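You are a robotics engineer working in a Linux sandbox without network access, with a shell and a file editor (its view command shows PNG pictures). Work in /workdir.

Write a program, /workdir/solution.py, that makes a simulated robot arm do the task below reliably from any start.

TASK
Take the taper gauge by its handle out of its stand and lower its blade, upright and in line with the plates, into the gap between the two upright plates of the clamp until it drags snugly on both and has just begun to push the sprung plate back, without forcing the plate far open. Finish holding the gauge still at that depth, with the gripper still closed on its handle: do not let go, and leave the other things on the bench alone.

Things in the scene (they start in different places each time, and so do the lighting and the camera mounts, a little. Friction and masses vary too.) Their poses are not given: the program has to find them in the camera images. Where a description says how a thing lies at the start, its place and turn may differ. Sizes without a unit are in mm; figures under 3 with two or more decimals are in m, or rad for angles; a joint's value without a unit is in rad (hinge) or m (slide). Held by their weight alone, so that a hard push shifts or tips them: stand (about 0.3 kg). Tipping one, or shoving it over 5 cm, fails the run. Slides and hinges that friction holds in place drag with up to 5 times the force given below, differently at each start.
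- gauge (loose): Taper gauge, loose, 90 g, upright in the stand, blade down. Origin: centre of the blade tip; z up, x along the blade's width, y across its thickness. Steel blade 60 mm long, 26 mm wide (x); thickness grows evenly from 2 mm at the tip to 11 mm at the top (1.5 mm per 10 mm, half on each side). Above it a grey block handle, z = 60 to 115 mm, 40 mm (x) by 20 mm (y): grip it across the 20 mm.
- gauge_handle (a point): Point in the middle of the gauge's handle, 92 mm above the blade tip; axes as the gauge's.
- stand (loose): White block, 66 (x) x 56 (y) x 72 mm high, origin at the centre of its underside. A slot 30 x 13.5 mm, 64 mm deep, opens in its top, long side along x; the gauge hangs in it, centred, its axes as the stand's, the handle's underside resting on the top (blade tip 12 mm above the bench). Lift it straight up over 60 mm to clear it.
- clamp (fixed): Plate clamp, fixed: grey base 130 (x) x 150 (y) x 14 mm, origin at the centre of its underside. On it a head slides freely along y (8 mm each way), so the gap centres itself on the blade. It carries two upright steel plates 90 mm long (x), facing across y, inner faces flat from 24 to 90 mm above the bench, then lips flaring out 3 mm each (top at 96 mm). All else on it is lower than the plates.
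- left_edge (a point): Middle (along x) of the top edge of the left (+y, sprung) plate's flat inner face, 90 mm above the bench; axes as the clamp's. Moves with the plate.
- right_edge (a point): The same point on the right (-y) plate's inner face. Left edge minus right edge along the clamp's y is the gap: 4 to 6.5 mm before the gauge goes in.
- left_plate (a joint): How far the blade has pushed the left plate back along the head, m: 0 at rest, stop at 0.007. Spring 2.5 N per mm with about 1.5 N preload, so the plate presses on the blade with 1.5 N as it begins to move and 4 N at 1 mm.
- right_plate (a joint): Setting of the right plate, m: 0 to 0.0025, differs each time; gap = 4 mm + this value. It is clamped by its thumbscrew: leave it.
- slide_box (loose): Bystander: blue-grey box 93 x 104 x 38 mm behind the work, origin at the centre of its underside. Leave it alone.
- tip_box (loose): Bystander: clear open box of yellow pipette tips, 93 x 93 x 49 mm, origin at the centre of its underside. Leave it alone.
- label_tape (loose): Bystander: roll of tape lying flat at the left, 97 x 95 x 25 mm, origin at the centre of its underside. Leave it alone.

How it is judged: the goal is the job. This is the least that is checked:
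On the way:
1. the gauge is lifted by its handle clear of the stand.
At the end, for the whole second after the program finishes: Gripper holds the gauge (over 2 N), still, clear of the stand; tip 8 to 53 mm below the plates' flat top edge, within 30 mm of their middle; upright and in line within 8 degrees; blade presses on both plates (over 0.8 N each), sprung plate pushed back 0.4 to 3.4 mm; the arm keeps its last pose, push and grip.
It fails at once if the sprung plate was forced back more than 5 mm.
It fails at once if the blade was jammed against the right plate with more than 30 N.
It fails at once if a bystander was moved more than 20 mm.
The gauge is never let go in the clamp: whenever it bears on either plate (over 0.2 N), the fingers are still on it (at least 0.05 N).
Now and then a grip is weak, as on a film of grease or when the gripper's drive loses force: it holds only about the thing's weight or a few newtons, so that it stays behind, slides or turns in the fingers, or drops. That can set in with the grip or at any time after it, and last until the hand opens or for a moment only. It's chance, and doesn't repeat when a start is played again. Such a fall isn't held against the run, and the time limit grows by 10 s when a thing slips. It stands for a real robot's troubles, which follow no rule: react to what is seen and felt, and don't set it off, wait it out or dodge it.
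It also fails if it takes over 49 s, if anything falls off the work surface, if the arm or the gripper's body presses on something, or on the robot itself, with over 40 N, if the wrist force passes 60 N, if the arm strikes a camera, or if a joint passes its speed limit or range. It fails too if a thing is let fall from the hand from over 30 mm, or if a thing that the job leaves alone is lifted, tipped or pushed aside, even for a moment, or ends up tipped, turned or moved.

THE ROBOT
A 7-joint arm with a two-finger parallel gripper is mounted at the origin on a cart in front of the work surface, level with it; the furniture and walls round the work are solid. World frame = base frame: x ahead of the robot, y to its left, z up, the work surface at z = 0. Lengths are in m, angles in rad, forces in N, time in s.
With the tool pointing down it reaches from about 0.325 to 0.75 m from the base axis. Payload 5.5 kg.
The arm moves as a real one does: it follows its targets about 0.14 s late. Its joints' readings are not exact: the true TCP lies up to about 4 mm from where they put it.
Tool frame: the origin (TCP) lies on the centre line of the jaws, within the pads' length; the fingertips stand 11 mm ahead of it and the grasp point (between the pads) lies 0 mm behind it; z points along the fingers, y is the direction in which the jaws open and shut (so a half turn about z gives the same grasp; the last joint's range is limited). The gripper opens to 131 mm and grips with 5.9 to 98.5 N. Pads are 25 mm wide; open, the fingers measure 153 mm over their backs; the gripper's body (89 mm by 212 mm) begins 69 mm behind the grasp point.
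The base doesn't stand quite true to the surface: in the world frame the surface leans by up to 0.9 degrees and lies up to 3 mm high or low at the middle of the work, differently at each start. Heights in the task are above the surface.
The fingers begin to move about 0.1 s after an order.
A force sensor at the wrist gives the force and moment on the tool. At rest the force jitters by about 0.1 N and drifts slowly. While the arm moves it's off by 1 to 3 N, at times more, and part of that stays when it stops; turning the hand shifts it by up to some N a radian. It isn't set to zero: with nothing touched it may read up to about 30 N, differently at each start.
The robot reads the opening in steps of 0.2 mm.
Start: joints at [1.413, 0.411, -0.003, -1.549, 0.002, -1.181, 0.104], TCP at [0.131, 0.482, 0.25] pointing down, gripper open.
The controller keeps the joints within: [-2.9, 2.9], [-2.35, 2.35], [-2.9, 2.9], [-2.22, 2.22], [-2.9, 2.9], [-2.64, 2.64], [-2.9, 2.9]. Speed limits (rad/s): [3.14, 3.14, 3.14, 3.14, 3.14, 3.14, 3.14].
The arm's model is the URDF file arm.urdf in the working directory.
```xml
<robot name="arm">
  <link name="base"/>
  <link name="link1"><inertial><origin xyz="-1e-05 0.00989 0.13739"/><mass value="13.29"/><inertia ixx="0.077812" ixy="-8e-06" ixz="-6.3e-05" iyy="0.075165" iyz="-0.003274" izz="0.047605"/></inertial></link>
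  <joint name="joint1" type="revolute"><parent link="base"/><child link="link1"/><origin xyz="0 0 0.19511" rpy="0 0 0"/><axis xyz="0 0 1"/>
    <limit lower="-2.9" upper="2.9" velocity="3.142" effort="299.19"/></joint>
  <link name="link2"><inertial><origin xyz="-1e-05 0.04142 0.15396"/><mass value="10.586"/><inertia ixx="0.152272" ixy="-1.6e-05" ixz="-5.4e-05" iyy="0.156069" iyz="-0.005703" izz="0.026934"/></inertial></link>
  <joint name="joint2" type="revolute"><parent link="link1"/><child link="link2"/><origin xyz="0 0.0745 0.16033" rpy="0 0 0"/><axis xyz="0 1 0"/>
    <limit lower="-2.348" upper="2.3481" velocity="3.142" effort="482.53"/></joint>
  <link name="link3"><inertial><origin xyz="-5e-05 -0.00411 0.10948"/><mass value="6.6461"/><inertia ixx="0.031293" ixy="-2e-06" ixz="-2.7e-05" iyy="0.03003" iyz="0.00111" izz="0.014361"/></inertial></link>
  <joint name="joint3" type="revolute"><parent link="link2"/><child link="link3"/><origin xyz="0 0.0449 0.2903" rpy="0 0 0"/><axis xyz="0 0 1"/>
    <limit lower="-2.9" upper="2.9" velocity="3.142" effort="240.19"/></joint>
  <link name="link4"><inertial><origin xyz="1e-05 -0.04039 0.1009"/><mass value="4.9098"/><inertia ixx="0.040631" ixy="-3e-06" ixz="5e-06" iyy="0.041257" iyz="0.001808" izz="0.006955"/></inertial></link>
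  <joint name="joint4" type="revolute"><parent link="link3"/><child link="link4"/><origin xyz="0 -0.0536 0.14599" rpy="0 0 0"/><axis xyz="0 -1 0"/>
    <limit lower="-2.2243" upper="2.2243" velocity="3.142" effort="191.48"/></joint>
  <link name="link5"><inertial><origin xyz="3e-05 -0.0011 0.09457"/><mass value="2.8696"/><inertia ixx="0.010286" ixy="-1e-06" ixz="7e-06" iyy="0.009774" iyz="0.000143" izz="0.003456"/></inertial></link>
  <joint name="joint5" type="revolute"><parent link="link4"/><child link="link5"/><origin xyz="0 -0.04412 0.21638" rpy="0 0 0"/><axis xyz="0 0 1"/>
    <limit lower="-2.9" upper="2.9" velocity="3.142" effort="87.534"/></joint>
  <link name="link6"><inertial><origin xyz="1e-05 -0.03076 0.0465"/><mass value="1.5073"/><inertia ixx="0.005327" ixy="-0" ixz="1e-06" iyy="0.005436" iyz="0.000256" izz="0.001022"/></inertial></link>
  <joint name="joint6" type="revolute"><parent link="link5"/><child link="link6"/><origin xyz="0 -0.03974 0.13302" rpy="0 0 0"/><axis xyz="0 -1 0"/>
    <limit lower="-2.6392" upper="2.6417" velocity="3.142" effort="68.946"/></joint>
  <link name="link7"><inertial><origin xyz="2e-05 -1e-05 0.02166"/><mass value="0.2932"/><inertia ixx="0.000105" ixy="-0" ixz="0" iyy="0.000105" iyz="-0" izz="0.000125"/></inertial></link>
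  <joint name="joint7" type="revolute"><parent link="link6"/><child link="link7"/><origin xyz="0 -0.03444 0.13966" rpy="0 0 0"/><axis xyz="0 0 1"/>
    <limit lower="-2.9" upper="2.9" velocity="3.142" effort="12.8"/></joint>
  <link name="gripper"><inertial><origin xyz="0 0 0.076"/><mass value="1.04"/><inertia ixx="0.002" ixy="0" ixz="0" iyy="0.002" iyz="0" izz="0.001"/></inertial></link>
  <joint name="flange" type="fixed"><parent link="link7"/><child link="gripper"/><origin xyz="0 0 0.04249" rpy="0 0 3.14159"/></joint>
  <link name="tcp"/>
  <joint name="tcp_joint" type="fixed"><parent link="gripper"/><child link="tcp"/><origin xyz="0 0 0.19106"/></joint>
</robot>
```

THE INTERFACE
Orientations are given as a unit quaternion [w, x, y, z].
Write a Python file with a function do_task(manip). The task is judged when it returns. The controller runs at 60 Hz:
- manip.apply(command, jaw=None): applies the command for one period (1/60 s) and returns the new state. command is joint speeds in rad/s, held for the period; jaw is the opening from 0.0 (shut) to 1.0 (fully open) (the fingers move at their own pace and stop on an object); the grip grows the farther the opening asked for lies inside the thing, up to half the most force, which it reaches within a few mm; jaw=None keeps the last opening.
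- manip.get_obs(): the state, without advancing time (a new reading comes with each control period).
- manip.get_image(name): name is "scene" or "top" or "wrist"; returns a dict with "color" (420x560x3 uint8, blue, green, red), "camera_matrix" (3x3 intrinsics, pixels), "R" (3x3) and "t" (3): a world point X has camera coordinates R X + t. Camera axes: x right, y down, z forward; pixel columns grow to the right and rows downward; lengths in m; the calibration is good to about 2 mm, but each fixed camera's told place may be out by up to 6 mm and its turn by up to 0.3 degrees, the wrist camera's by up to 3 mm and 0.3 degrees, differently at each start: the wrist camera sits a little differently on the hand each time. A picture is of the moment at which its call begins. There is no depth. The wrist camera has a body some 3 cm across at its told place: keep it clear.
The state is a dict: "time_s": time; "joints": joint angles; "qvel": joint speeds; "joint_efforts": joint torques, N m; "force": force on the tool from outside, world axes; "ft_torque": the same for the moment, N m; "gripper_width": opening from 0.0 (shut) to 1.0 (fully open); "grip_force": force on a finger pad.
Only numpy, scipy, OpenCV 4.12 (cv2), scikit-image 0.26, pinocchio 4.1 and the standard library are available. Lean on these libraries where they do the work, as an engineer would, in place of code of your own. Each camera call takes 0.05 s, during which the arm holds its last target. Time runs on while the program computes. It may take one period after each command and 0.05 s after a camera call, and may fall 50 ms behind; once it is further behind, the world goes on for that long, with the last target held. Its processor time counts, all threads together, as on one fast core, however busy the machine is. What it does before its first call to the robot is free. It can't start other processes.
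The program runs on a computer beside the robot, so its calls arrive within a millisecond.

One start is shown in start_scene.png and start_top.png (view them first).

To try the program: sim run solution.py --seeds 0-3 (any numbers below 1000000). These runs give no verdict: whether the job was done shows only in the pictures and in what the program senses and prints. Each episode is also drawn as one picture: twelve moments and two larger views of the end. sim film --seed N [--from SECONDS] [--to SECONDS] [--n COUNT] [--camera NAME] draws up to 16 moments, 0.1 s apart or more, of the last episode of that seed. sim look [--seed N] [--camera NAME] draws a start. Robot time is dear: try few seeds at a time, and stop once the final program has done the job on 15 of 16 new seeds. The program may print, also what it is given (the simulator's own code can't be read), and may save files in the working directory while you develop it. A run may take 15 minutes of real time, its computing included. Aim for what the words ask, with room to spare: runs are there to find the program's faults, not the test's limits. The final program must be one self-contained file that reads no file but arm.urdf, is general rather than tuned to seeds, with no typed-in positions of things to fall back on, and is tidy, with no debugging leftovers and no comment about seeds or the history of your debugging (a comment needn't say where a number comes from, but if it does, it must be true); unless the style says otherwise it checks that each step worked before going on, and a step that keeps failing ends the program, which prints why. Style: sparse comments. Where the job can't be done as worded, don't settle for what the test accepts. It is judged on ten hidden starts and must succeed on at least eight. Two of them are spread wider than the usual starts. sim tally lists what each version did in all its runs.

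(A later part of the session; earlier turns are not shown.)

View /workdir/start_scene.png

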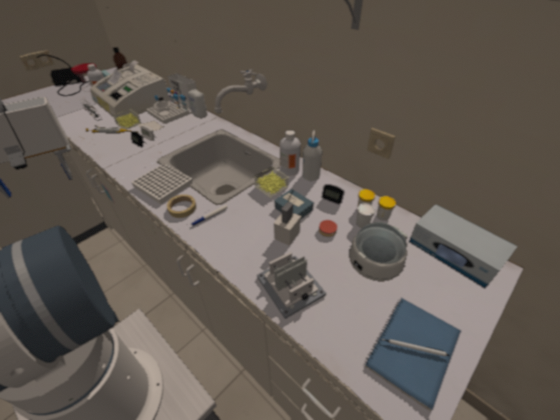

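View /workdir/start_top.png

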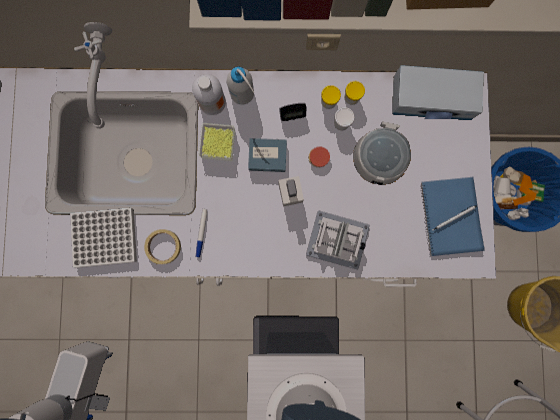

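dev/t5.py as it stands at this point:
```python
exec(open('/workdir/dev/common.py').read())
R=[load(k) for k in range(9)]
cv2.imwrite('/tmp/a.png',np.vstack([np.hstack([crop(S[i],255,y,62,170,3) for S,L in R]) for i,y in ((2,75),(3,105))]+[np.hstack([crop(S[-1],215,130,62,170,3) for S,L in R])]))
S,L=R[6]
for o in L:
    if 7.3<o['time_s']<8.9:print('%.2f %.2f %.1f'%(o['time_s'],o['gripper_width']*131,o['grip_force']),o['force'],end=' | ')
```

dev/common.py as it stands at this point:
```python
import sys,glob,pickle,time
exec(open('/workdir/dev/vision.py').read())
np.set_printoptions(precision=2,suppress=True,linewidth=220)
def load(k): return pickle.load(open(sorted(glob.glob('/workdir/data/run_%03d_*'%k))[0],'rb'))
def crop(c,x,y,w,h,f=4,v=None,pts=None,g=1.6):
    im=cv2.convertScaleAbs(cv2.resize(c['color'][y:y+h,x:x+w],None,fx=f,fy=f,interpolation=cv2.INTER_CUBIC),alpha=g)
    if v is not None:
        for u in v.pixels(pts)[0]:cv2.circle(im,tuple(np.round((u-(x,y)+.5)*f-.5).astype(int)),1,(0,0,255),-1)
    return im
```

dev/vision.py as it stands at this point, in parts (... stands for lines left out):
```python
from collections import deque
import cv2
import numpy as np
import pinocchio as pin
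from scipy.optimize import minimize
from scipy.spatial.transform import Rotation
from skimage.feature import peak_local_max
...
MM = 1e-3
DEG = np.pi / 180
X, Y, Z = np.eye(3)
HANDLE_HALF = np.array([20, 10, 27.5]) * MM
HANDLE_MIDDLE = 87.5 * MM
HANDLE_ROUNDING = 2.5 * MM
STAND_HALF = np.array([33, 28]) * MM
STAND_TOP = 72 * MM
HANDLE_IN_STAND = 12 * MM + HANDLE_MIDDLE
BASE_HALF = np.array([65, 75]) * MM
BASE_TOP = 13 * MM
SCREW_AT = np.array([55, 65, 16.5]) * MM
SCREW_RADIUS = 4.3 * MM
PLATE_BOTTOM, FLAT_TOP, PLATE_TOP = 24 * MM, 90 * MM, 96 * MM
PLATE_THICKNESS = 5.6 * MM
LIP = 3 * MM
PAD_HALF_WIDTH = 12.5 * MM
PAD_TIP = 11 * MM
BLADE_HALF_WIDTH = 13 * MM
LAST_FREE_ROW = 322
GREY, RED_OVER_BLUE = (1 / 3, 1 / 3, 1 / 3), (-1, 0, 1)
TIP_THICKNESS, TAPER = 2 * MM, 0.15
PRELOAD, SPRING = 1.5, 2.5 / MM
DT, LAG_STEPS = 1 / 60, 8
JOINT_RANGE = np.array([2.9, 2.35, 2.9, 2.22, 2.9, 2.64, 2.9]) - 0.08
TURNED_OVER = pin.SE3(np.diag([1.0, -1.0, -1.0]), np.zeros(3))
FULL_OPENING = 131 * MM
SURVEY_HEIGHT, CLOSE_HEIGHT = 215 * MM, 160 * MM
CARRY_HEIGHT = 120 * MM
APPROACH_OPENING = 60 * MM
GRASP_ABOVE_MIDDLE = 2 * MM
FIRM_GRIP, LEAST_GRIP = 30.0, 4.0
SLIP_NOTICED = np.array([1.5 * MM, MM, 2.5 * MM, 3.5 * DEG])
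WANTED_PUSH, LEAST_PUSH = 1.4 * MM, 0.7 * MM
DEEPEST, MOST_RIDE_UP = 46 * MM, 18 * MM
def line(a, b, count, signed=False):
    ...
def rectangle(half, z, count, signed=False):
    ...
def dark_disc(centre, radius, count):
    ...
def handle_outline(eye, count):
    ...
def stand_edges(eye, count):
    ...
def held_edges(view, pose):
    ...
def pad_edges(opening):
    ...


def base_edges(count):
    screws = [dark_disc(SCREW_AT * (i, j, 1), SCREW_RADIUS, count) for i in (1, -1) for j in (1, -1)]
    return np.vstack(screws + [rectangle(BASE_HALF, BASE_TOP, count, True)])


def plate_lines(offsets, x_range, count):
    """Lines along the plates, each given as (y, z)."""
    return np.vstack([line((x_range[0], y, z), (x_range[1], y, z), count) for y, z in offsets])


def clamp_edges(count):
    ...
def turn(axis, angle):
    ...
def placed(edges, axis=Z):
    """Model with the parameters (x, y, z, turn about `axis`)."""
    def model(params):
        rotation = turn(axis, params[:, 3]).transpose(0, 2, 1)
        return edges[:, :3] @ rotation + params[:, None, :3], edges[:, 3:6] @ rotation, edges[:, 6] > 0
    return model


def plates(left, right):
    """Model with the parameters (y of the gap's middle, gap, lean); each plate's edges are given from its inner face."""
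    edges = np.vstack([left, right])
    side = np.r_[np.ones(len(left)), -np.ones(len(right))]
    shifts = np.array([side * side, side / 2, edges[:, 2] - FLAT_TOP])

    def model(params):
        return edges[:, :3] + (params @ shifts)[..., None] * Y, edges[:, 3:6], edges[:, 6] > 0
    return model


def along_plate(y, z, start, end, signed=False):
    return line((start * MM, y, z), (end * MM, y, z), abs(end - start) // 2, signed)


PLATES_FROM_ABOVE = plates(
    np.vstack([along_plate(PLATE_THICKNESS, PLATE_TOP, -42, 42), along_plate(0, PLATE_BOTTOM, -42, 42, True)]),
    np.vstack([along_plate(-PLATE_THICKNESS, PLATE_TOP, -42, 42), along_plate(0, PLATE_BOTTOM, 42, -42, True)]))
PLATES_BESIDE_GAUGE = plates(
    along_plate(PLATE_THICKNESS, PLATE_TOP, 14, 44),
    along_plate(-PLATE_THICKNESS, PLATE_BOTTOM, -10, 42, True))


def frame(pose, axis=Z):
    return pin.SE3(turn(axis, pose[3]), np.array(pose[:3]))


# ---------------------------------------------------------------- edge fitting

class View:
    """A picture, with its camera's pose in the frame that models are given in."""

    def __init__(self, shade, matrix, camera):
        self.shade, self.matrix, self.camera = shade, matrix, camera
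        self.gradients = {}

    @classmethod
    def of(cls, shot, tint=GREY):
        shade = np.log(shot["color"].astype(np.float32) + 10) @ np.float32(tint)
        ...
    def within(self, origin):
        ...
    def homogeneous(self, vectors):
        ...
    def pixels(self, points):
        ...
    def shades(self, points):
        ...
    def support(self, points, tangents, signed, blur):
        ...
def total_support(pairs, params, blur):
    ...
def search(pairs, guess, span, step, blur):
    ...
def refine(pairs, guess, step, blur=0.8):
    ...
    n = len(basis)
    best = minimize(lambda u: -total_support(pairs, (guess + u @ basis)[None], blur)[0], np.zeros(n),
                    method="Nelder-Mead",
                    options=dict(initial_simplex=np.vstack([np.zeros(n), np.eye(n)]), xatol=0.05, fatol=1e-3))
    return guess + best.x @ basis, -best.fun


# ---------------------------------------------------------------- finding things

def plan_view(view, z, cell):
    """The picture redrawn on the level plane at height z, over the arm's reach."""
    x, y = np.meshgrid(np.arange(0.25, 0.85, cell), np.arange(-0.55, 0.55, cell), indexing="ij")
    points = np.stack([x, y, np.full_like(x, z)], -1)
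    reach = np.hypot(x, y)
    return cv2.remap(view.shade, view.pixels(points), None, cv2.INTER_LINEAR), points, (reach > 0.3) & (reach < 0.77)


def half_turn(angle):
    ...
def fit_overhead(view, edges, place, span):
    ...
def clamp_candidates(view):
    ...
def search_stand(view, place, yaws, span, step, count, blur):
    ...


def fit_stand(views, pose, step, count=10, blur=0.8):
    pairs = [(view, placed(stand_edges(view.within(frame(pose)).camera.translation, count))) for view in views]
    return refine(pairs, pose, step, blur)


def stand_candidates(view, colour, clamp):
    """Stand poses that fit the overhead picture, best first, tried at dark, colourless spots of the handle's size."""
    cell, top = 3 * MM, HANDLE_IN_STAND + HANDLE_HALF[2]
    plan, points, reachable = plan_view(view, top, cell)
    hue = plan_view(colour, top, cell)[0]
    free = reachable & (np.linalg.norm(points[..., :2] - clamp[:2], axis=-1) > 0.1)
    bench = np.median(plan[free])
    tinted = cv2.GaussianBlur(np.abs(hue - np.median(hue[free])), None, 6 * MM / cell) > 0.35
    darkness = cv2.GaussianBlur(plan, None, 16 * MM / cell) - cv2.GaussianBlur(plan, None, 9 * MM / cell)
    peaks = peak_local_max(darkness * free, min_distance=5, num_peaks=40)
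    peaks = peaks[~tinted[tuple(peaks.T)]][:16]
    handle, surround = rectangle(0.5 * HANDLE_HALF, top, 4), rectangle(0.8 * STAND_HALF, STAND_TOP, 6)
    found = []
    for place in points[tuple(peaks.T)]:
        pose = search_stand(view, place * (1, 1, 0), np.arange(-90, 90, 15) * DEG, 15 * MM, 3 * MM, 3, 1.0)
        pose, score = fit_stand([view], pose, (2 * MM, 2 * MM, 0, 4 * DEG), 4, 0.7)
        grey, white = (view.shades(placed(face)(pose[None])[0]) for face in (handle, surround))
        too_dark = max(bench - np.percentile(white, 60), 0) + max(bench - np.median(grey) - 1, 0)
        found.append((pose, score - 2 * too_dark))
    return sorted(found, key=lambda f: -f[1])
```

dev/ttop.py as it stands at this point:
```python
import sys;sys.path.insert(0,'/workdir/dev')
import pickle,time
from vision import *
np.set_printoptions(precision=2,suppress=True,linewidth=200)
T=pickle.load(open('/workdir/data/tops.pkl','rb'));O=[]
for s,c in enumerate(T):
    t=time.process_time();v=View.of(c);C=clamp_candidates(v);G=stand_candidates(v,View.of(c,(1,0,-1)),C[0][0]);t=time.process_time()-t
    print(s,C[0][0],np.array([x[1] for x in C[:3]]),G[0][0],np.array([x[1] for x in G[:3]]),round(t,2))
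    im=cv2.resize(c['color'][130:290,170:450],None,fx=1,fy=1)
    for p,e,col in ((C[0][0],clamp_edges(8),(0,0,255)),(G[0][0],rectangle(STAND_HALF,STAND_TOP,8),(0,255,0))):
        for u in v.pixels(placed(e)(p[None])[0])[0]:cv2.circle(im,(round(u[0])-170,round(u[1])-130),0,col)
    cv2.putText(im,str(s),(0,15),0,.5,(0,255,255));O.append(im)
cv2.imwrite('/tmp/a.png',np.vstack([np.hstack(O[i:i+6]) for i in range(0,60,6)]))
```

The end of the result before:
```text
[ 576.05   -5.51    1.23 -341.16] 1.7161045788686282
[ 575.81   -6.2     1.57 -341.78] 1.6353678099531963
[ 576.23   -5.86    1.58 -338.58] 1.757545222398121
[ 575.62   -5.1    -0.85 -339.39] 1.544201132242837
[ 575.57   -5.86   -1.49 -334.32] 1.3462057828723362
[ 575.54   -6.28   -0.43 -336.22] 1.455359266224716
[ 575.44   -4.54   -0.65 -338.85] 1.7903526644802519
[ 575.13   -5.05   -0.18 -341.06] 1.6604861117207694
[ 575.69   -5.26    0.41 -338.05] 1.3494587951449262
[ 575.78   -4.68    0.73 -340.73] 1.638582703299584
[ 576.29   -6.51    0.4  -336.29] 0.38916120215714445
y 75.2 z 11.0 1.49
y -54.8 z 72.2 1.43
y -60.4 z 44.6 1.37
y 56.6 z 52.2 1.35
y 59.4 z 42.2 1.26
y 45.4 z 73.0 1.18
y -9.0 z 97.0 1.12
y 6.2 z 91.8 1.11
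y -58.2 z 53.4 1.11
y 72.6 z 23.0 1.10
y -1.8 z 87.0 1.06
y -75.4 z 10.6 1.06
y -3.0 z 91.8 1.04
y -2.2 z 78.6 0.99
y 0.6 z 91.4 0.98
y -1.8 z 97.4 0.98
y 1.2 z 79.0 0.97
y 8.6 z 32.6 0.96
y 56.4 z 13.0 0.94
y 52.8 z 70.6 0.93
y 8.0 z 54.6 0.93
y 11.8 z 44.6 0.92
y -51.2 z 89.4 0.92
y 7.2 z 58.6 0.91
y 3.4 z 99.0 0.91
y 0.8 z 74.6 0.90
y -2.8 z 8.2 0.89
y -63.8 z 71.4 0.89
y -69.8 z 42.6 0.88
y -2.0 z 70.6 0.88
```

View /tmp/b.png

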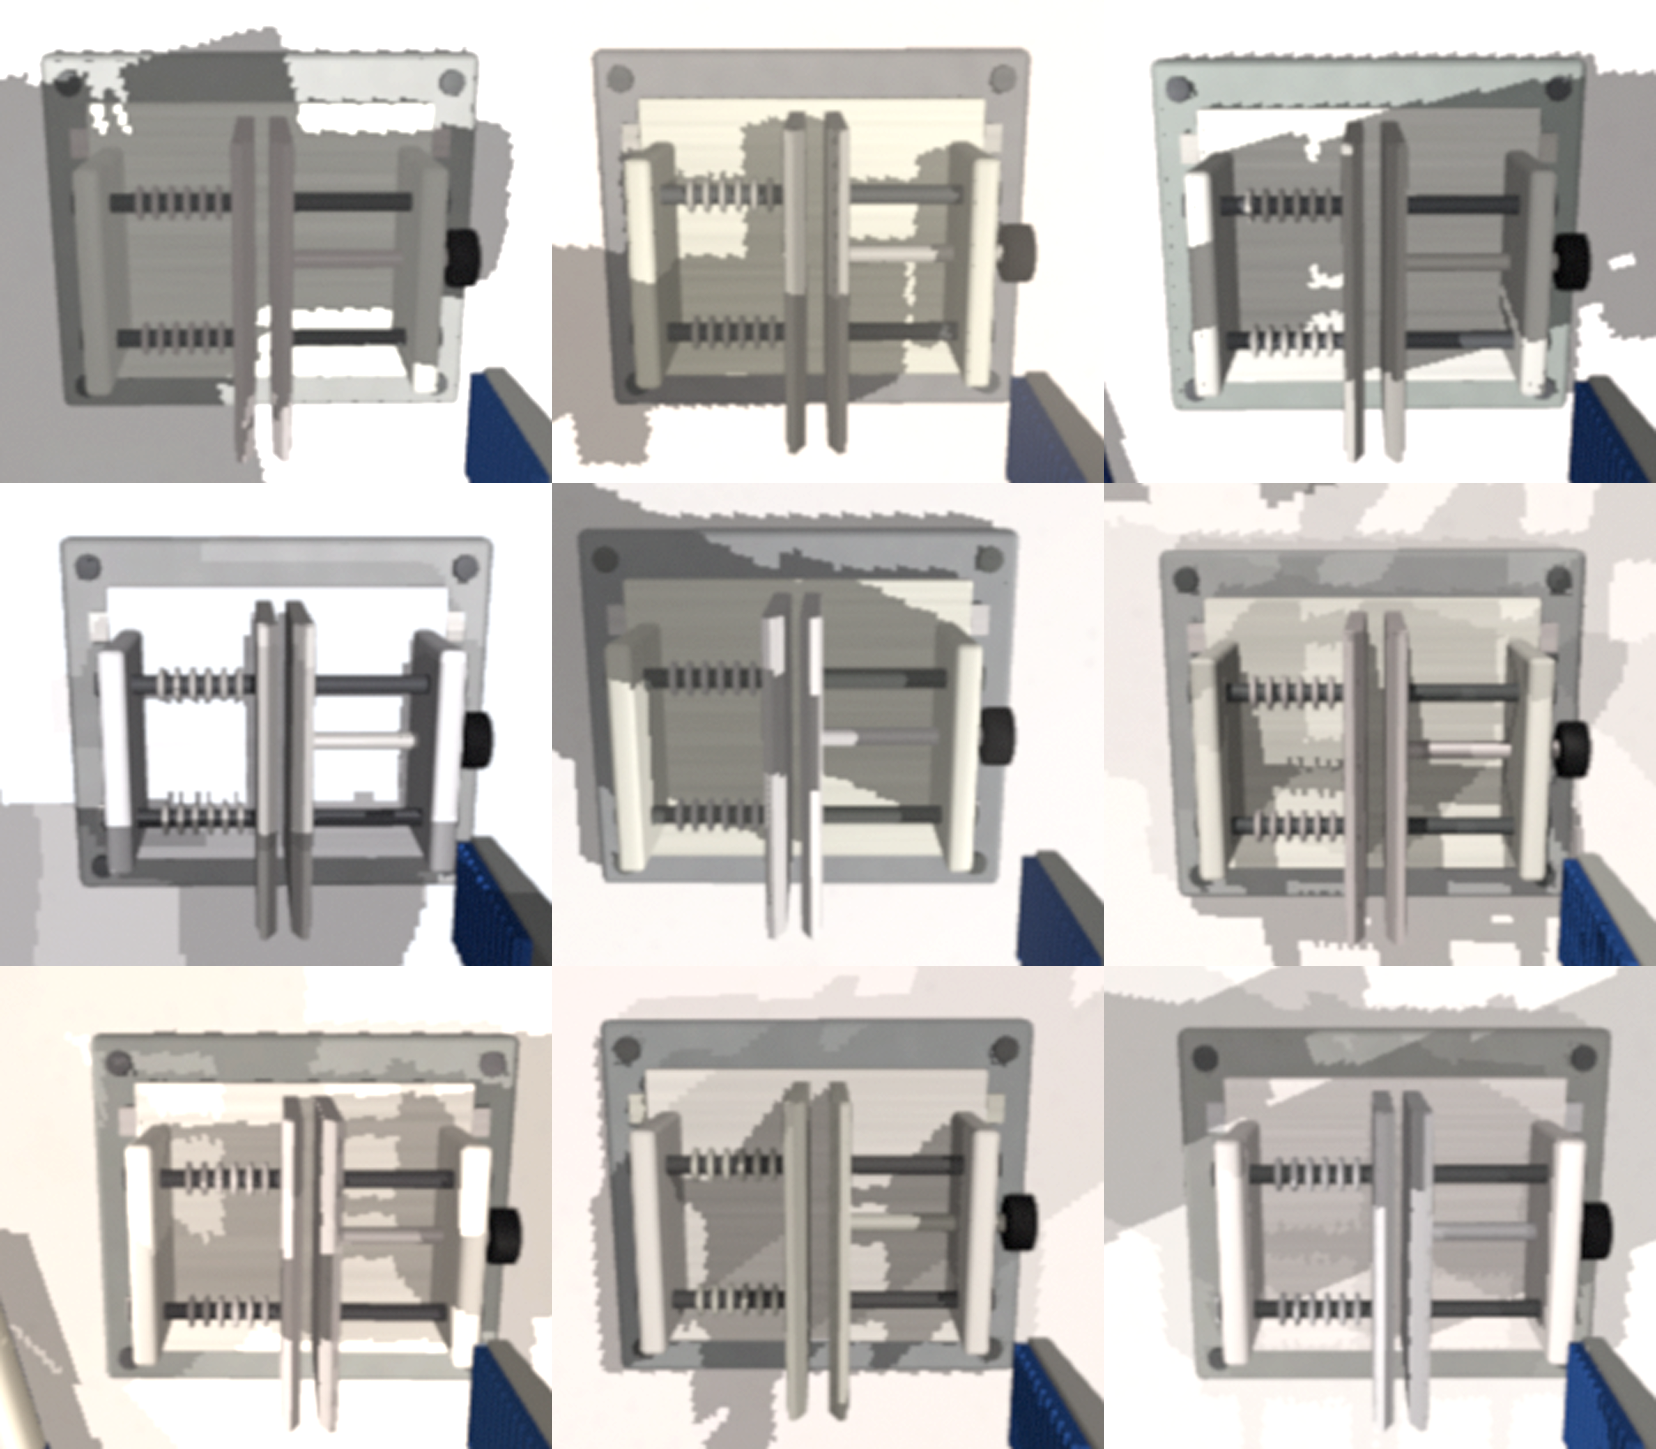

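```bash
cd /workdir; cat > dev/t8.py <<'E'
exec(open('/workdir/dev/common.py').read())
truth={0:4.9,1:6.05,2:5.9,3:0,4:4,5:5.85,6:5.2,7:6.15,8:0}
C={0:(493.4,143.1,-5,188.5),1:(504.6,-86,-1.6,315),2:(523.5,153,-2.5,-290),3:(510.5,-120,-6,4.6),4:(500.7,-152.7,0,14.6),5:(488.5,88.4,-1,-93.6),6:(510,172.2,.5,-271.4),7:(535,80.5,-2.8,326.7),8:(523.8,-100.2,-6.8,-347)}
def prof(w,e,ys,b=.7): return w.support(e[None,:,:3]+ys[:,None,None]*Y,e[:,3:6],e[:,6]>0,b)
def pk(w,e,lo,hi):
    ys=np.arange(lo,hi,.05)*MM;s=prof(w,e,ys);return ys[s.argmax()]*1e3,s.max()
O=[]
for k in range(9):
    S,L=load(k)
    for i in ((3,4) if k<3 else (2,3)):
        v=View.of(S[i]);p=np.array(C[k])/1e3;p,_=search([(v,placed(base_edges(12)))],p,(3*MM,3*MM,0,0),(MM,MM,0,0),1);p,s=refine([(v,placed(base_edges(12)))],p,[MM,MM,2*MM,DEG]);w=v.within(frame(p))
        e=along_plate(0,72*MM,-32,32)
        r=[pk(w,e,a,b) for a,b in ((51,58),(43.5,49),(-49,-43.5),(-58,-51))]
        h=(r[0][0]+r[3][0])/2
        cam=w.camera.translation
        # rods as they appear on the plate-top level
        xs=[cam[0]+(x*MM-cam[0])*(cam[2]-.096)/(cam[2]-.05) for x in (25,-25)]
        rod=np.vstack([line((x+.002,0,.096),(x-.002,0,.096),5,True) for x in xs]);rod[:,3]*=-1
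        rod2=rod.copy();rod2[:,3]*=-1
        a=pk(w,rod2,-14,-4);full=pk(w,along_plate(0,.096,-42,42),h-11.5,h-6.8);left=pk(w,along_plate(0,.096,-42,42),h+6,h+9.5)
        print(k,i,'cam %.1f'%(cam[1]*1e3),np.array(r)[:,0],np.array(r)[:,1],'h %.2f'%h,'truth',truth[k],'rod %.2f %.1f'%(h-a[0]-truth[k],a[1]),'full %.2f %.1f'%(h-full[0]-truth[k],full[1]),'left %.2f'%(left[0]-h))
    x,y=np.meshgrid(np.arange(50,-50,-.2),np.arange(18,-18,-.2),indexing='ij');im=np.exp(w.shades(np.stack([x,y+h,0*x+96],-1)*MM))*1.5
    im=cv2.cvtColor(np.clip(im,0,255).astype(np.uint8),8)
    for xx in xs:im[int((50-xx*1e3)/.2),::4]=(0,0,255)
    O.append(im)
cv2.imwrite('/tmp/a.png',np.hstack(O))
E
python3 dev/t8.py
```

View /tmp/a.png

```text
0 3 cam -8.0 [ 53.45  45.95 -46.65 -54.15] [1.41 0.97 0.99 1.5 ] h -0.35 truth 4.9 rod -1.20 1.0 full 4.00 1.1 left 7.50
0 4 cam -2.4 [ 53.4   46.1  -46.95 -54.45] [1.45 0.73 0.82 1.58] h -0.53 truth 4.9 rod -1.38 0.8 full 3.75 1.2 left 7.55
1 3 cam 7.2 [ 53.2   45.85 -47.15 -54.25] [1.94 1.78 1.85 1.58] h -0.53 truth 6.05 rod 3.62 0.8 full 1.20 1.4 left 7.20
1 4 cam -2.4 [ 53.    45.75 -46.8  -53.95] [1.7  1.64 1.86 1.6 ] h -0.48 truth 6.05 rod 3.67 1.2 full 1.15 1.2 left 7.15
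2 3 cam 0.6 [ 53.1   46.1  -46.75 -53.7 ] [1.67 2.29 1.56 1.51] h -0.30 truth 5.9 rod 3.95 0.9 full 3.70 0.8 left 7.00
2 4 cam -1.9 [ 53.    45.65 -46.75 -53.75] [1.53 2.   1.56 1.55] h -0.38 truth 5.9 rod -2.23 1.3 full 4.25 1.0 left 7.00
3 2 cam 6.3 [ 52.3   44.85 -47.3  -55.  ] [1.68 2.46 2.49 1.89] h -1.35 truth 0 rod 7.95 1.1 full 8.40 0.9 left 7.05
3 3 cam 3.4 [ 52.25  44.85 -47.3  -55.  ] [1.78 2.28 2.39 1.83] h -1.38 truth 0 rod 8.22 1.2 full 8.30 1.1 left 7.10
4 2 cam -10.2 [ 53.55  43.5  -47.05 -54.2 ] [2.08 1.51 1.95 1.79] h -0.33 truth 4 rod 4.07 2.0 full 3.65 1.6 left 6.05
4 3 cam -7.2 [ 53.45  46.3  -46.85 -53.85] [1.84 1.07 1.89 2.01] h -0.20 truth 4 rod 3.80 2.1 full 2.90 1.2 left 6.00
5 2 cam -5.9 [ 53.45  46.35 -46.3  -53.7 ] [1.61 2.18 2.04 2.  ] h -0.13 truth 5.85 rod 3.72 2.1 full 3.45 1.7 left 6.00
5 3 cam -1.4 [ 53.3   46.15 -46.25 -53.65] [1.53 2.18 1.99 1.98] h -0.18 truth 5.85 rod 3.57 2.1 full 3.35 1.7 left 6.00
6 2 cam -3.0 [ 55.05  47.7  -44.65 -52.9 ] [1.97 1.97 2.26 2.18] h 1.07 truth 5.2 rod 1.47 1.6 full 1.65 1.4 left 7.50
6 3 cam 10.0 [ 54.9   47.5  -44.95 -53.3 ] [2.04 1.92 1.73 2.07] h 0.80 truth 5.2 rod 3.55 1.0 full 1.65 1.4 left 8.00
7 2 cam -3.1 [ 54.3   46.95 -46.05 -53.1 ] [2.1  1.89 2.06 1.79] h 0.60 truth 6.15 rod 3.60 1.1 full 0.75 1.9 left 7.80
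7 3 cam -0.6 [ 54.25  46.9  -45.7  -53.  ] [2.11 1.84 2.03 1.81] h 0.62 truth 6.15 rod 3.72 1.3 full 0.70 1.9 left 7.75
8 2 cam -7.8 [ 53.5   46.3  -46.05 -54.15] [1.76 1.81 1.95 2.05] h -0.33 truth 0 rod 8.02 1.2 full 7.75 0.7 left 7.25
8 3 cam 7.3 [ 53.35  46.15 -45.7  -54.25] [1.81 1.74 1.7  2.05] h -0.45 truth 0 rod 7.80 1.3 full 7.85 0.8 left 7.05
```

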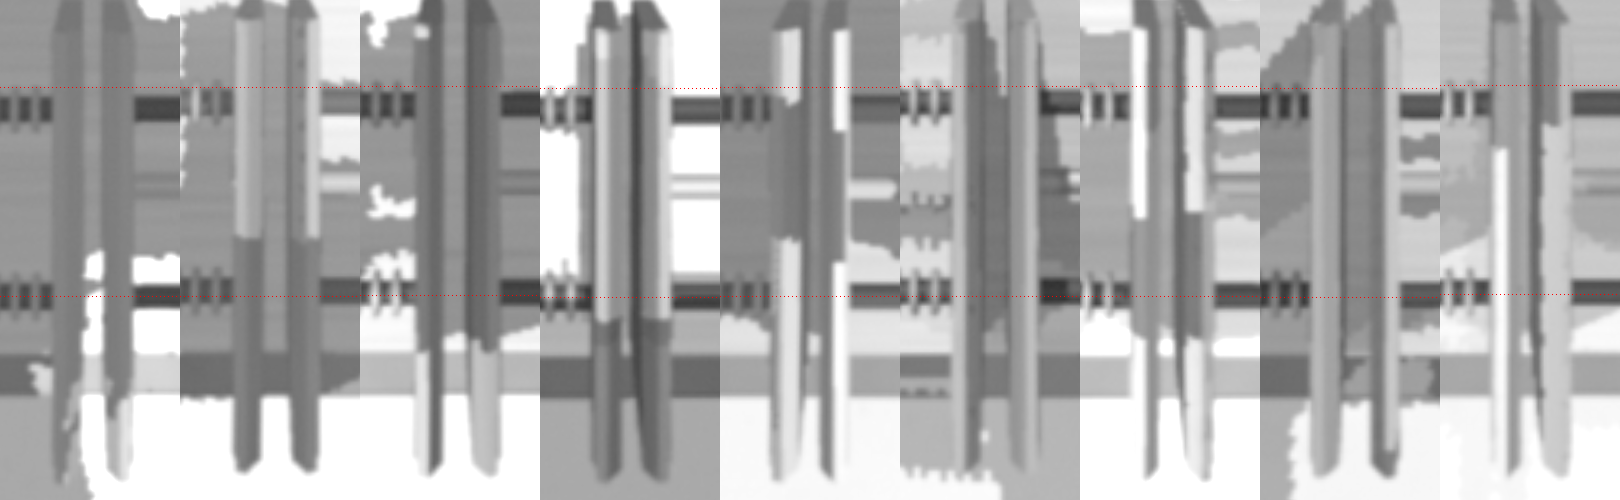

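```bash
cd /workdir; python3 - <<'E'
s=open('dev/vision.py').read()
i=s.index("def plates(");j=s.index("def frame(")
s=s[:i]+s[j:]
i=s.index("def plate_lines(");j=s.index("def turn(")
s=s[:i]+'''def along_plate(y, z, start, end, signed=False):
    return line((start, y, z), (end, y, z), round(abs(end - start) / (2 * MM)), signed)


def clamp_edges(count):
    y = LEAST_GAP / 2 + PLATE_THICKNESS + MM
    plates = [line((-PLATE_REACH, side, PLATE_TOP), (PLATE_REACH, side, PLATE_TOP), count) for side in (y, -y)]
    return np.vstack([base_edges(count), *plates])


def head_edges():
    """Tops of the two end walls of the clamp's head."""
    return np.vstack([along_plate(side * y, WALL_TOP, -30 * MM, 30 * MM) for y in WALL_FACES for side in (1, -1)])


def rod_end(rod, eye, z):
    """Where a dark guide rod, seen from `eye`, is cut off by the right plate's back at height z."""
    share = (eye[2] - z) / (eye[2] - ROD_AT[1])
    x = eye[0] + (rod * ROD_AT[0] - eye[0]) * share
    return line((x + 1.5 * MM, -PLATE_THICKNESS, z), (x - 1.5 * MM, -PLATE_THICKNESS, z), 5, True)


'''+s[j:]
s=s.replace("PLATE_BOTTOM, FLAT_TOP, PLATE_TOP = 24 * MM, 90 * MM, 96 * MM\nPLATE_THICKNESS = 5.6 * MM\nLIP = 3 * MM\n","""FLAT_TOP, PLATE_TOP = 90 * MM, 96 * MM
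PLATE_THICKNESS, PLATE_REACH = 5.7 * MM, 44 * MM
LEAST_GAP, MOST_GAP = 4 * MM, 6.5 * MM
WALL_FACES, WALL_TOP = (46.4 * MM, 53.8 * MM), 72 * MM
ROD_AT = (22 * MM, 57 * MM)
""")
s=s.replace('''# ---------------------------------------------------------------- finding''','''def slide(view, edges, guess, span):
    """Best shift of the edges along y, and its score."""
    pose, score = search([(view, placed(edges))], (0, guess, 0, 0), (0, span, 0, 0), (0, 0.05 * MM, 0, 0), 0.7)
    return pose[1], score


# ---------------------------------------------------------------- finding''',1)
s+='''

def fit_gap(view):
    """The y of the right plate's inner face, the gap and a score, from above the gap in the clamp's frame."""
    head, score = slide(view, head_edges(), 0, 9 * MM)
    left = head + LEAST_GAP / 2
    rods = np.vstack([rod_end(rod, view.camera.translation, PLATE_TOP) for rod in (1, -1)])
    right, rod_score = slide(view, rods, left - (LEAST_GAP + MOST_GAP) / 2, 2 * MM)
    return right, np.clip(left - right, LEAST_GAP, MOST_GAP), min(score, rod_score)


def track_gap(view, right, gap, span):
    """As fit_gap, but past the held gauge and with an unknown constant in the gap."""
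    right, _ = slide(view, rod_end(1, view.camera.translation, ROD_AT[1]), right, 3 * MM)
    left, _ = slide(view, along_plate(PLATE_THICKNESS, PLATE_TOP, 18 * MM, PLATE_REACH), right + gap, span)
    return right, left - right
'''
s=s.replace("(reach > 0.3) & (reach < 0.77)","(reach > 0.3) & (reach < 0.76)")
open('dev/vision.py','w').write(s)
E
cat > dev/t9.py <<'E'
exec(open('/workdir/dev/common.py').read())
src=open('dev/t8.py').read().split('\n');exec(src[1]);exec(src[2])
md=pin.buildModelFromUrdf('arm.urdf');d=md.createData()
def hand(c):
    pin.framesForwardKinematics(md,d,c['obs']['joints']);return d.oMf[md.getFrameId('tcp')]*TURNED_OVER
for k in range(9):
    S,L=load(k)
    for i in ((3,4) if k<3 else (2,3)):
        v=View.of(S[i]);p=np.array(C[k])/1e3;p,_=search([(v,placed(base_edges(12)))],p,(3*MM,3*MM,0,0),(MM,MM,0,0),1);p,s=refine([(v,placed(base_edges(12)))],p,[MM,MM,2*MM,DEG]);w=v.within(frame(p))
        r,g,s=fit_gap(w);print(k,truth[k],'right %.2f gap %.2f s %.2f'%(r*1e3,g*1e3,s))
    if k in(3,8):continue
    G=[];span=1.5*MM;H=[];h0=None
    for c in S:
        if c['name']!='wrist':continue
        if c['obs']['grip_force']<5:h0=None;H=[];continue
        h=hand(c);v=View.of(c);q=frame(p).actInv(h.translation)
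        u=v.within(h)
        if h0 is None:
            h0=np.array([0,0,-2*MM,0]);h0,_=search([(u,placed(held_edges(u,h0),Y))],h0,(0,3*MM,0,0),(0,.2*MM,0,0),.8);h0,s0=refine([(u,placed(held_edges(u,h0),Y))],h0,(MM,0,MM,DEG))
        z,s=search([(u,placed(held_edges(u,h0),Y))],h0,(0,0,4*MM,0),(0,0,.1*MM,0),.8);H.append(((z-h0)[2]*1e3,s/s0))
        if np.hypot(*q[:2])<.02 and q[2]<.185:
            r,g=track_gap(v.within(frame(p)),r,g,span);span=.6*MM;G.append(g*1e3)
    print('   ',np.array(G)-G[0]);print('   z',np.array(H)[:,0].round(1),np.array(H)[:,1].min())
E
python3 dev/t9.py
python3 - <<'E'
exec(open('/workdir/dev/common.py').read())
S,L=load(3);c=S[0];v=View.of(c);C=clamp_candidates(v)
for p,s in stand_candidates(v,View.of(c,RED_OVER_BLUE),C[0][0])[:8]:print(p,s)
print(fit_stand([v],np.array([.49,.05,0,-.8]),(2*MM,2*MM,0,4*DEG),4,.7))
cv2.imwrite('/tmp/a.png',crop(c,270,200,70,70,10,g=1.2))
E
```

View /tmp/a.png

```text
0 4.9 right -3.45 gap 5.05 s 1.20
0 4.9 right 2.60 gap 6.20 s 1.14
    [ 0.   -0.6  -1.2  -1.8  -2.1  -1.7  -2.3  -2.2  -1.8  -1.8  -1.45 -1.   -0.45 -0.55]
   z [-0.5 -0.6 -0.5 -0.4 -0.4 -0.4 -0.5 -0.4 -0.4 -0.4 -0.7 -0.6 -0.4 -0.4 -0.4 -0.4 -0.6 -0.5] 0.726595475277811
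1 6.05 right -4.65 gap 6.05 s 1.73
1 6.05 right -4.60 gap 6.10 s 1.64
    [ 0.   -0.6  -0.75 -1.05 -1.1  -1.15 -0.95 -0.75 -0.75 -0.9  -0.8  -0.75 -0.85 -0.7  -0.6  -0.35  0.1   0.4   0.7 ]
   z [ 0.  -0.8  0.  -0.1 -0.1  0.2  0.3  0.1 -0.1  0.  -0.1 -0.1 -0.1 -0.1  0.1 -0.1 -0.4 -0.1  0.4  0.3  0.   0.3 -0.1] 0.7039817277686241
2 5.9 right -4.75 gap 6.35 s 1.74
2 5.9 right -4.75 gap 6.25 s 1.58
    [ 0.   -0.55 -0.75 -0.55 -0.3  -0.75 -0.95 -0.8  -0.85 -0.95 -1.1  -1.1  -1.3  -1.15 -0.9  -0.5  -0.3  -0.35]
   z [ 0.1 -0.3  0.1  0.2  0.1 -0.1 -0.2 -0.2 -0.1 -0.2  0.1 -0.1  0.3  0.1  0.   0.1 -0.2  0.3  0.1  0.   0.3 -0.1] 0.8242024803577275
3 0 right -3.90 gap 4.55 s 2.08
3 0 right -3.90 gap 4.60 s 2.03
4 4 right -2.75 gap 4.40 s 1.75
4 4 right -2.50 gap 4.30 s 1.69
    [ 0.    0.05  0.1  -0.4  -0.2  -0.2  -0.3   0.1   0.45  0.6   0.9   1.2 ]
   z [ 0.  -0.1 -0.1  0.1  0.1  0.2  0.   0.5  0.3  0.   0.2  0.   0.1  0.2  0.   0.8  0.8] 0.8587723538809375
5 5.85 right -4.30 gap 6.20 s 1.96
5 5.85 right -4.25 gap 6.10 s 1.88
    [ 0.    0.1   0.15 -0.15 -0.05 -0.2  -0.15 -0.3  -0.5  -0.6  -0.7  -0.85 -1.05 -0.9  -0.45 -0.5  -0.3 ]
   z [ 0.1 -2.2 -0.3 -0.6  0.6  0.6  0.5  0.5  0.1  0.3  0.4  0.2  0.5  0.7  0.2  0.5  0.5  0.6  0.6  0.7  0.3  0.5] 0.6926326819663724
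6 5.2 right -0.05 gap 4.00 s 1.73
6 5.2 right -2.30 gap 5.25 s 1.89
    [ 0.   -0.5  -0.5  -0.5  -0.45 -0.3  -0.25 -0.25 -0.05  0.55  1.15  1.75  2.25  2.5   2.75]
   z [ 0.   0.2  0.2  0.4  0.4  0.   0.5  0.1  0.   0.  -0.1  0.2 -0.1  0.4  0.   0.3  0.4  0.   0.2  0.4] 0.7822698359497103
7 6.15 right -3.85 gap 6.45 s 1.98
7 6.15 right -3.65 gap 6.25 s 1.94
    [ 0.    0.1   0.05  0.1  -0.35  0.1  -0.45 -0.05 -0.25 -0.3  -0.3  -0.55 -0.25 -0.55 -0.25 -0.05  0.2   0.5   0.7 ]
   z [ 0.  -0.9 -0.2 -0.2 -0.9 -0.8 -0.8 -0.9 -0.7 -0.2 -0.7 -0.7 -0.2 -0.9 -0.7 -0.7 -0.5 -0.7 -0.6 -0.5 -0.2 -0.1 -0.7 -0.2] 0.7363088545538115
8 0 right -3.30 gap 5.15 s 1.89
8 0 right -3.00 gap 4.70 s 1.79
[ 0.72  0.13  0.   -1.51] 0.9331461875601498
[0.71 0.07 0.   0.06] 0.9121610381888796
[ 0.66  0.13  0.   -1.48] 0.882321133297396
[ 0.67  0.07  0.   -1.49] 0.8633819747237326
[ 0.62 -0.19  0.   -1.65] 0.7220347617379153
[ 0.75 -0.08  0.    1.43] 0.7001819139373302
[ 0.43  0.3   0.   -1.52] 0.6580325410442311
[ 0.43  0.38  0.   -1.32] 0.6273234914582129
(array([ 0.49,  0.05,  0.  , -0.8 ]), np.float64(1.2363183636498039))
```

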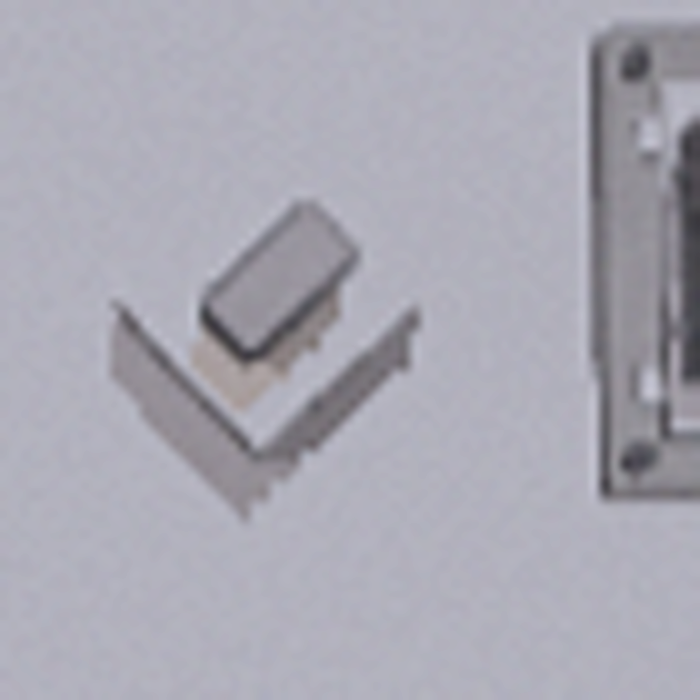

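```bash
cd /workdir; python3 - <<'E'
s=open('dev/vision.py').read()
s=s.replace('''    """Tops of the two end walls of the clamp's head."""
    return np.vstack([along_plate(side * y, WALL_TOP, -30 * MM, 30 * MM) for y in WALL_FACES for side in (1, -1)])
''','''    """The light tops of the two end walls of the clamp's head."""
    return np.vstack([along_plate(side * y, WALL_TOP, -side * end, side * end, True)
                      for y, end in zip(WALL_FACES, (-30 * MM, 30 * MM)) for side in (1, -1)])
''')
i=s.index("def track_gap")
s=s[:i]+'''def track_gap(view, right, gap, span):
    """The same two figures seen past the held gauge, good for changes of the gap only."""
    back = np.vstack([rod_end(1, view.camera.translation, ROD_AT[1])] * 2
                     + [along_plate(-PLATE_THICKNESS, ROD_AT[1], 0, PLATE_REACH)])
    right, _ = slide(view, back, right, 2.5 * MM)
    top = [along_plate(y, z, 18 * MM, PLATE_REACH) for y, z in LEFTS]
    left, _ = slide(view, np.vstack(top), right + gap, span)
    return right, left - right
LEFTS=((PLATE_THICKNESS, PLATE_TOP),(3*MM,PLATE_TOP),(0,FLAT_TOP))
'''
s=s.replace('''    darkness = cv2.GaussianBlur(plan, None, 16 * MM / cell) - cv2.GaussianBlur(plan, None, 9 * MM / cell)
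    peaks = peak_local_max(darkness * free, min_distance=5, num_peaks=40)
    peaks = peaks[~tinted[tuple(peaks.T)]][:16]
''','''    peaks = peak_local_max(handle_likeness(plan, cell) * (free & ~tinted), min_distance=5, num_peaks=14)
''')
s=s.replace('''def stand_candidates(''','''def handle_likeness(plan, cell):
    """For each cell, how much darker a handle-sized patch is than the least bright of its four surrounds."""
    x, y = np.mgrid[-12:13, -12:13] * cell
    best = np.zeros_like(plan)
    for yaw in np.arange(0, 180, 15) * DEG:
        u = (x * np.cos(yaw) + y * np.sin(yaw)) / HANDLE_HALF[0]
        v = (y * np.cos(yaw) - x * np.sin(yaw)) / HANDLE_HALF[1]
        masks = [(abs(u) < 0.9) & (abs(v) < 0.8), *((abs(u) < 0.9) & (abs(v - k) < 0.3) for k in (1.8, -1.8)),
                 *((abs(u - k) < 0.15) & (abs(v) < 1) for k in (1.4, -1.4))]
        inside, *around = (cv2.filter2D(plan, -1, np.float32(mask / mask.sum())) for mask in masks)
        best = np.maximum(best, np.min(around, 0) - inside)
    return best


def stand_candidates(''')
s=s.replace("np.arange(-90, 90, 15) * DEG, 15 * MM, 3 * MM, 3, 1.0)","np.arange(-90, 90, 15) * DEG, 9 * MM, 3 * MM, 3, 1.0)")
open('dev/vision.py','w').write(s)
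E
python3 dev/t9.py | grep -v '   z';  sed -i 's/^LEFTS=.*/LEFTS=((PLATE_THICKNESS, PLATE_TOP),)/' dev/vision.py;  python3 dev/t9.py | grep  '    \['; sed -i 's/View.of(c,(1,0,-1))/View.of(c,RED_OVER_BLUE)/' dev/ttop.py; python3 dev/ttop.py | cut -d']' -f3- | nl -v0
```

```text
0 4.9 right -3.45 gap 5.00 s 1.16
0 4.9 right -3.55 gap 5.10 s 1.01
    [ 0.   -0.05 -0.15  0.2   0.15  0.15  0.    0.    0.25  0.45  0.7   0.95  1.3   1.5 ]
1 6.05 right -4.65 gap 6.05 s 1.73
1 6.05 right -4.60 gap 6.10 s 1.64
    [ 0.   -0.45 -0.55 -0.7  -0.75 -0.75 -0.65 -0.6  -0.6  -0.6  -0.55 -0.6  -0.75 -0.55 -0.35 -0.1   0.25  0.5   0.8 ]
2 5.9 right -4.75 gap 6.35 s 1.74
2 5.9 right -4.75 gap 6.30 s 1.42
    [ 0.   -0.6  -0.8  -0.75 -0.6  -0.75 -0.85 -0.8  -0.85 -0.85 -0.9  -0.9  -0.9  -0.45 -0.3  -0.15  0.15  0.2 ]
3 0 right -3.90 gap 4.55 s 2.08
3 0 right -3.90 gap 4.60 s 2.02
4 4 right -2.75 gap 4.40 s 1.75
4 4 right -2.50 gap 4.30 s 1.69
    [ 0.   -0.6  -0.35  0.   -0.2   0.2   0.1   0.4   0.8   1.    1.15  1.3 ]
5 5.85 right -4.30 gap 6.20 s 1.96
5 5.85 right -4.25 gap 6.10 s 1.88
    [ 0.   -0.05 -0.2  -0.25 -0.3  -0.45 -0.45 -0.45 -0.55 -0.55 -0.65 -0.65 -0.75 -0.45 -0.2  -0.05  0.15]
6 5.2 right -0.05 gap 4.00 s 1.73
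6 5.2 right -2.30 gap 5.25 s 1.89
    [ 0.   -0.45 -0.35 -0.3  -0.3  -0.25 -0.1  -0.15 -0.05 -0.1   0.   -0.2  -0.05  0.2   0.35]
7 6.15 right -3.85 gap 6.45 s 1.98
7 6.15 right -3.65 gap 6.25 s 1.94
    [ 0.    0.1   0.05  0.1  -0.15  0.   -0.2  -0.15 -0.2  -0.2  -0.2  -0.35 -0.25 -0.3  -0.1   0.2   0.45  0.7   0.95]
8 0 right -3.30 gap 5.15 s 1.89
8 0 right -3.00 gap 4.70 s 1.79
    [ 0.   -0.15  0.05  0.25  0.2   0.55 -0.05  0.1   0.2   0.5   0.75  1.25  1.7   1.65]
    [ 0.   -0.6  -0.75 -0.85 -0.95 -1.   -0.85 -0.75 -0.8  -0.8  -0.75 -0.8  -0.9  -0.75 -0.55 -0.3   0.05  0.35  0.7 ]
    [ 0.   -0.6  -0.9  -0.85 -0.65 -1.   -1.15 -1.05 -1.05 -1.25 -1.3  -1.25 -1.45 -1.3  -1.1  -0.6  -0.35 -0.3 ]
    [ 0.   -0.6   0.   -0.15 -0.3   0.   -0.05  0.2   0.6   0.8   0.9   1.1 ]
    [ 0.    0.2   0.2  -0.05 -0.05 -0.15 -0.15 -0.25 -0.4  -0.5  -0.65 -0.7  -0.9  -0.75 -0.3  -0.4  -0.2 ]
    [ 0.   -0.5  -0.45 -0.5  -0.55 -0.5  -0.45 -0.4  -0.2  -0.25 -0.25  0.1   0.3   0.6   0.75]
    [ 0.    0.05  0.05  0.1  -0.2   0.   -0.4  -0.15 -0.25 -0.25 -0.25 -0.45 -0.3  -0.4  -0.15  0.1   0.35  0.6   0.85]
     0	 [ 0.43 -0.15  0.   -0.27] [1.71 0.87 0.86] 1.39
     1	 [ 0.55  0.19  0.   -0.31] [1.67 1.08 0.87] 1.15
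     2	 [ 0.45 -0.21  0.   -0.51] [1.84 0.83 0.77] 1.09
     3	 [ 0.41 -0.14  0.   -0.63] [1.99 0.99 0.92] 1.08
     4	 [ 0.49 -0.06  0.   -0.18] [1.74 0.93 0.89] 1.05
     5	 [ 0.46  0.07  0.   -0.69] [1.21 1.02 0.88] 1.05
     6	 [ 0.43 -0.1   0.   -0.03] [1.37 0.92 0.84] 1.05
     7	 [0.52 0.16 0.   0.05] [1.72 0.96 0.95] 1.11
     8	 [ 0.48 -0.14  0.   -0.11] [1.75 0.82 0.8 ] 1.1
     9	 [0.6  0.11 0.   0.69] [1.66 0.95 0.83] 1.12
    10	 [0.45 0.17 0.   0.36] [1.59 0.82 0.81] 1.1
    11	 [ 0.45 -0.03  0.   -0.4 ] [1.56 0.96 0.8 ] 1.04
    12	 [ 0.54  0.19  0.   -0.71] [1.81 1.07 0.89] 1.07
    13	 [ 0.58  0.17  0.   -0.6 ] [1.8  1.   0.84] 1.04
    14	 [0.45 0.05 0.   0.02] [1.39 0.95 0.9 ] 1.06
    15	 [ 0.57 -0.11  0.    0.19] [1.6 0.8 0.7] 1.1
    16	 [0.58 0.1  0.   0.4 ] [1.69 1.03 0.92] 1.15
    17	 [ 0.42 -0.05  0.    0.36] [1.41 1.03 0.91] 1.17
    18	 [0.47 0.16 0.   0.17] [1.62 1.   0.95] 1.43
    19	 [ 0.54  0.18  0.   -0.27] [1.74 1.1  0.96] 1.43
    20	 [0.43 0.22 0.   0.3 ] [1.6  1.12 0.83] 1.61
    21	 [ 0.51 -0.13  0.   -0.58] [1.82 1.01 0.89] 1.74
    22	 [0.58 0.1  0.   0.5 ] [1.73 0.93 0.81] 1.24
    23	 [ 0.54 -0.11  0.   -0.51] [1.6  0.93 0.91] 1.22
    24	 [ 0.72  0.14  0.   -1.51] [0.92 0.88 0.85] 1.19
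    25	 [ 0.45 -0.1   0.    0.63] [1.38 0.83 0.83] 1.22
    26	 [ 0.44 -0.12  0.   -0.47] [1.65 0.86 0.84] 1.16
    27	 [ 0.64  0.05  0.   -0.75] [1.89 1.05 0.92] 1.17
    28	 [ 0.55 -0.21  0.    0.11] [1.83 0.95 0.91] 1.17
    29	 [ 0.47 -0.17  0.   -0.25] [1.98 0.97 0.91] 1.18
    30	 [ 0.47 -0.21  0.   -0.7 ] [2.01 0.99 0.88] 1.24
    31	 [ 0.57 -0.01  0.   -0.25] [1.77 0.94 0.9 ] 1.1
    32	 [0.5  0.02 0.   0.26] [1.44 1.   0.89] 1.09
    33	 [ 0.43  0.08  0.   -0.26] [1.19 1.05 0.86] 1.11
    34	 [ 0.56 -0.11  0.    0.01] [1.66 0.93 0.81] 1.13
    35	 [ 0.57  0.17  0.   -0.01] [1.47 0.85 0.8 ] 1.12
    36	 [ 0.47 -0.24  0.   -0.16] [1.76 0.85 0.85] 1.09
    37	 [ 0.55  0.13  0.   -0.24] [1.66 0.91 0.85] 1.21
    38	 [ 0.52 -0.15  0.   -0.04] [1.96 0.94 0.79] 1.2
    39	 [ 0.57  0.13  0.   -0.49] [1.79 0.93 0.92] 1.2
    40	 [ 0.48  0.18  0.   -0.23] [1.49 0.85 0.84] 1.18
    41	 [ 0.47 -0.12  0.    0.48] [1.85 0.95 0.79] 1.11
    42	 [ 0.44 -0.19  0.   -0.23] [1.52 0.9  0.86] 1.1
    43	 [ 0.45 -0.22  0.   -0.25] [1.09 0.95 0.81] 1.12
    44	 [ 0.51 -0.17  0.   -0.47] [1.88 0.91 0.9 ] 1.08
    45	 [ 0.55 -0.2   0.    0.28] [1.67 0.69 0.68] 1.08
    46	 [ 0.55 -0.1   0.    0.55] [1.63 0.96 0.9 ] 1.08
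    47	 [ 0.57 -0.12  0.    0.57] [1.6  1.02 0.95] 1.06
    48	 [ 0.48 -0.15  0.    0.32] [1.75 0.97 0.9 ] 1.07
    49	 [ 0.5  -0.11  0.    0.65] [1.44 0.88 0.79] 1.11
    50	 [ 0.71  0.13  0.   -1.5 ] [1.1  1.   0.85] 1.16
    51	 [ 0.54  0.01  0.   -0.3 ] [1.38 0.95 0.89] 1.1
    52	 [ 0.59  0.07  0.   -0.45] [1.72 0.96 0.96] 1.15
    53	 [0.57 0.16 0.   0.4 ] [1.7  0.91 0.86] 1.28
    54	 [ 0.58  0.02  0.   -0.29] [1.4  0.77 0.74] 1.29
    55	 [0.53 0.21 0.   0.55] [1.69 0.93 0.89] 1.19
    56	 [ 0.54 -0.1   0.    0.3 ] [1.79 0.95 0.9 ] 1.32
    57	 [ 0.49 -0.25  0.   -0.13] [1.93 1.07 0.99] 1.24
    58	 [ 0.54  0.2   0.   -0.18] [1.78 1.06 0.78] 1.24
    59	 [0.53 0.1  0.   0.57] [1.29 0.81 0.77] 1.13
```

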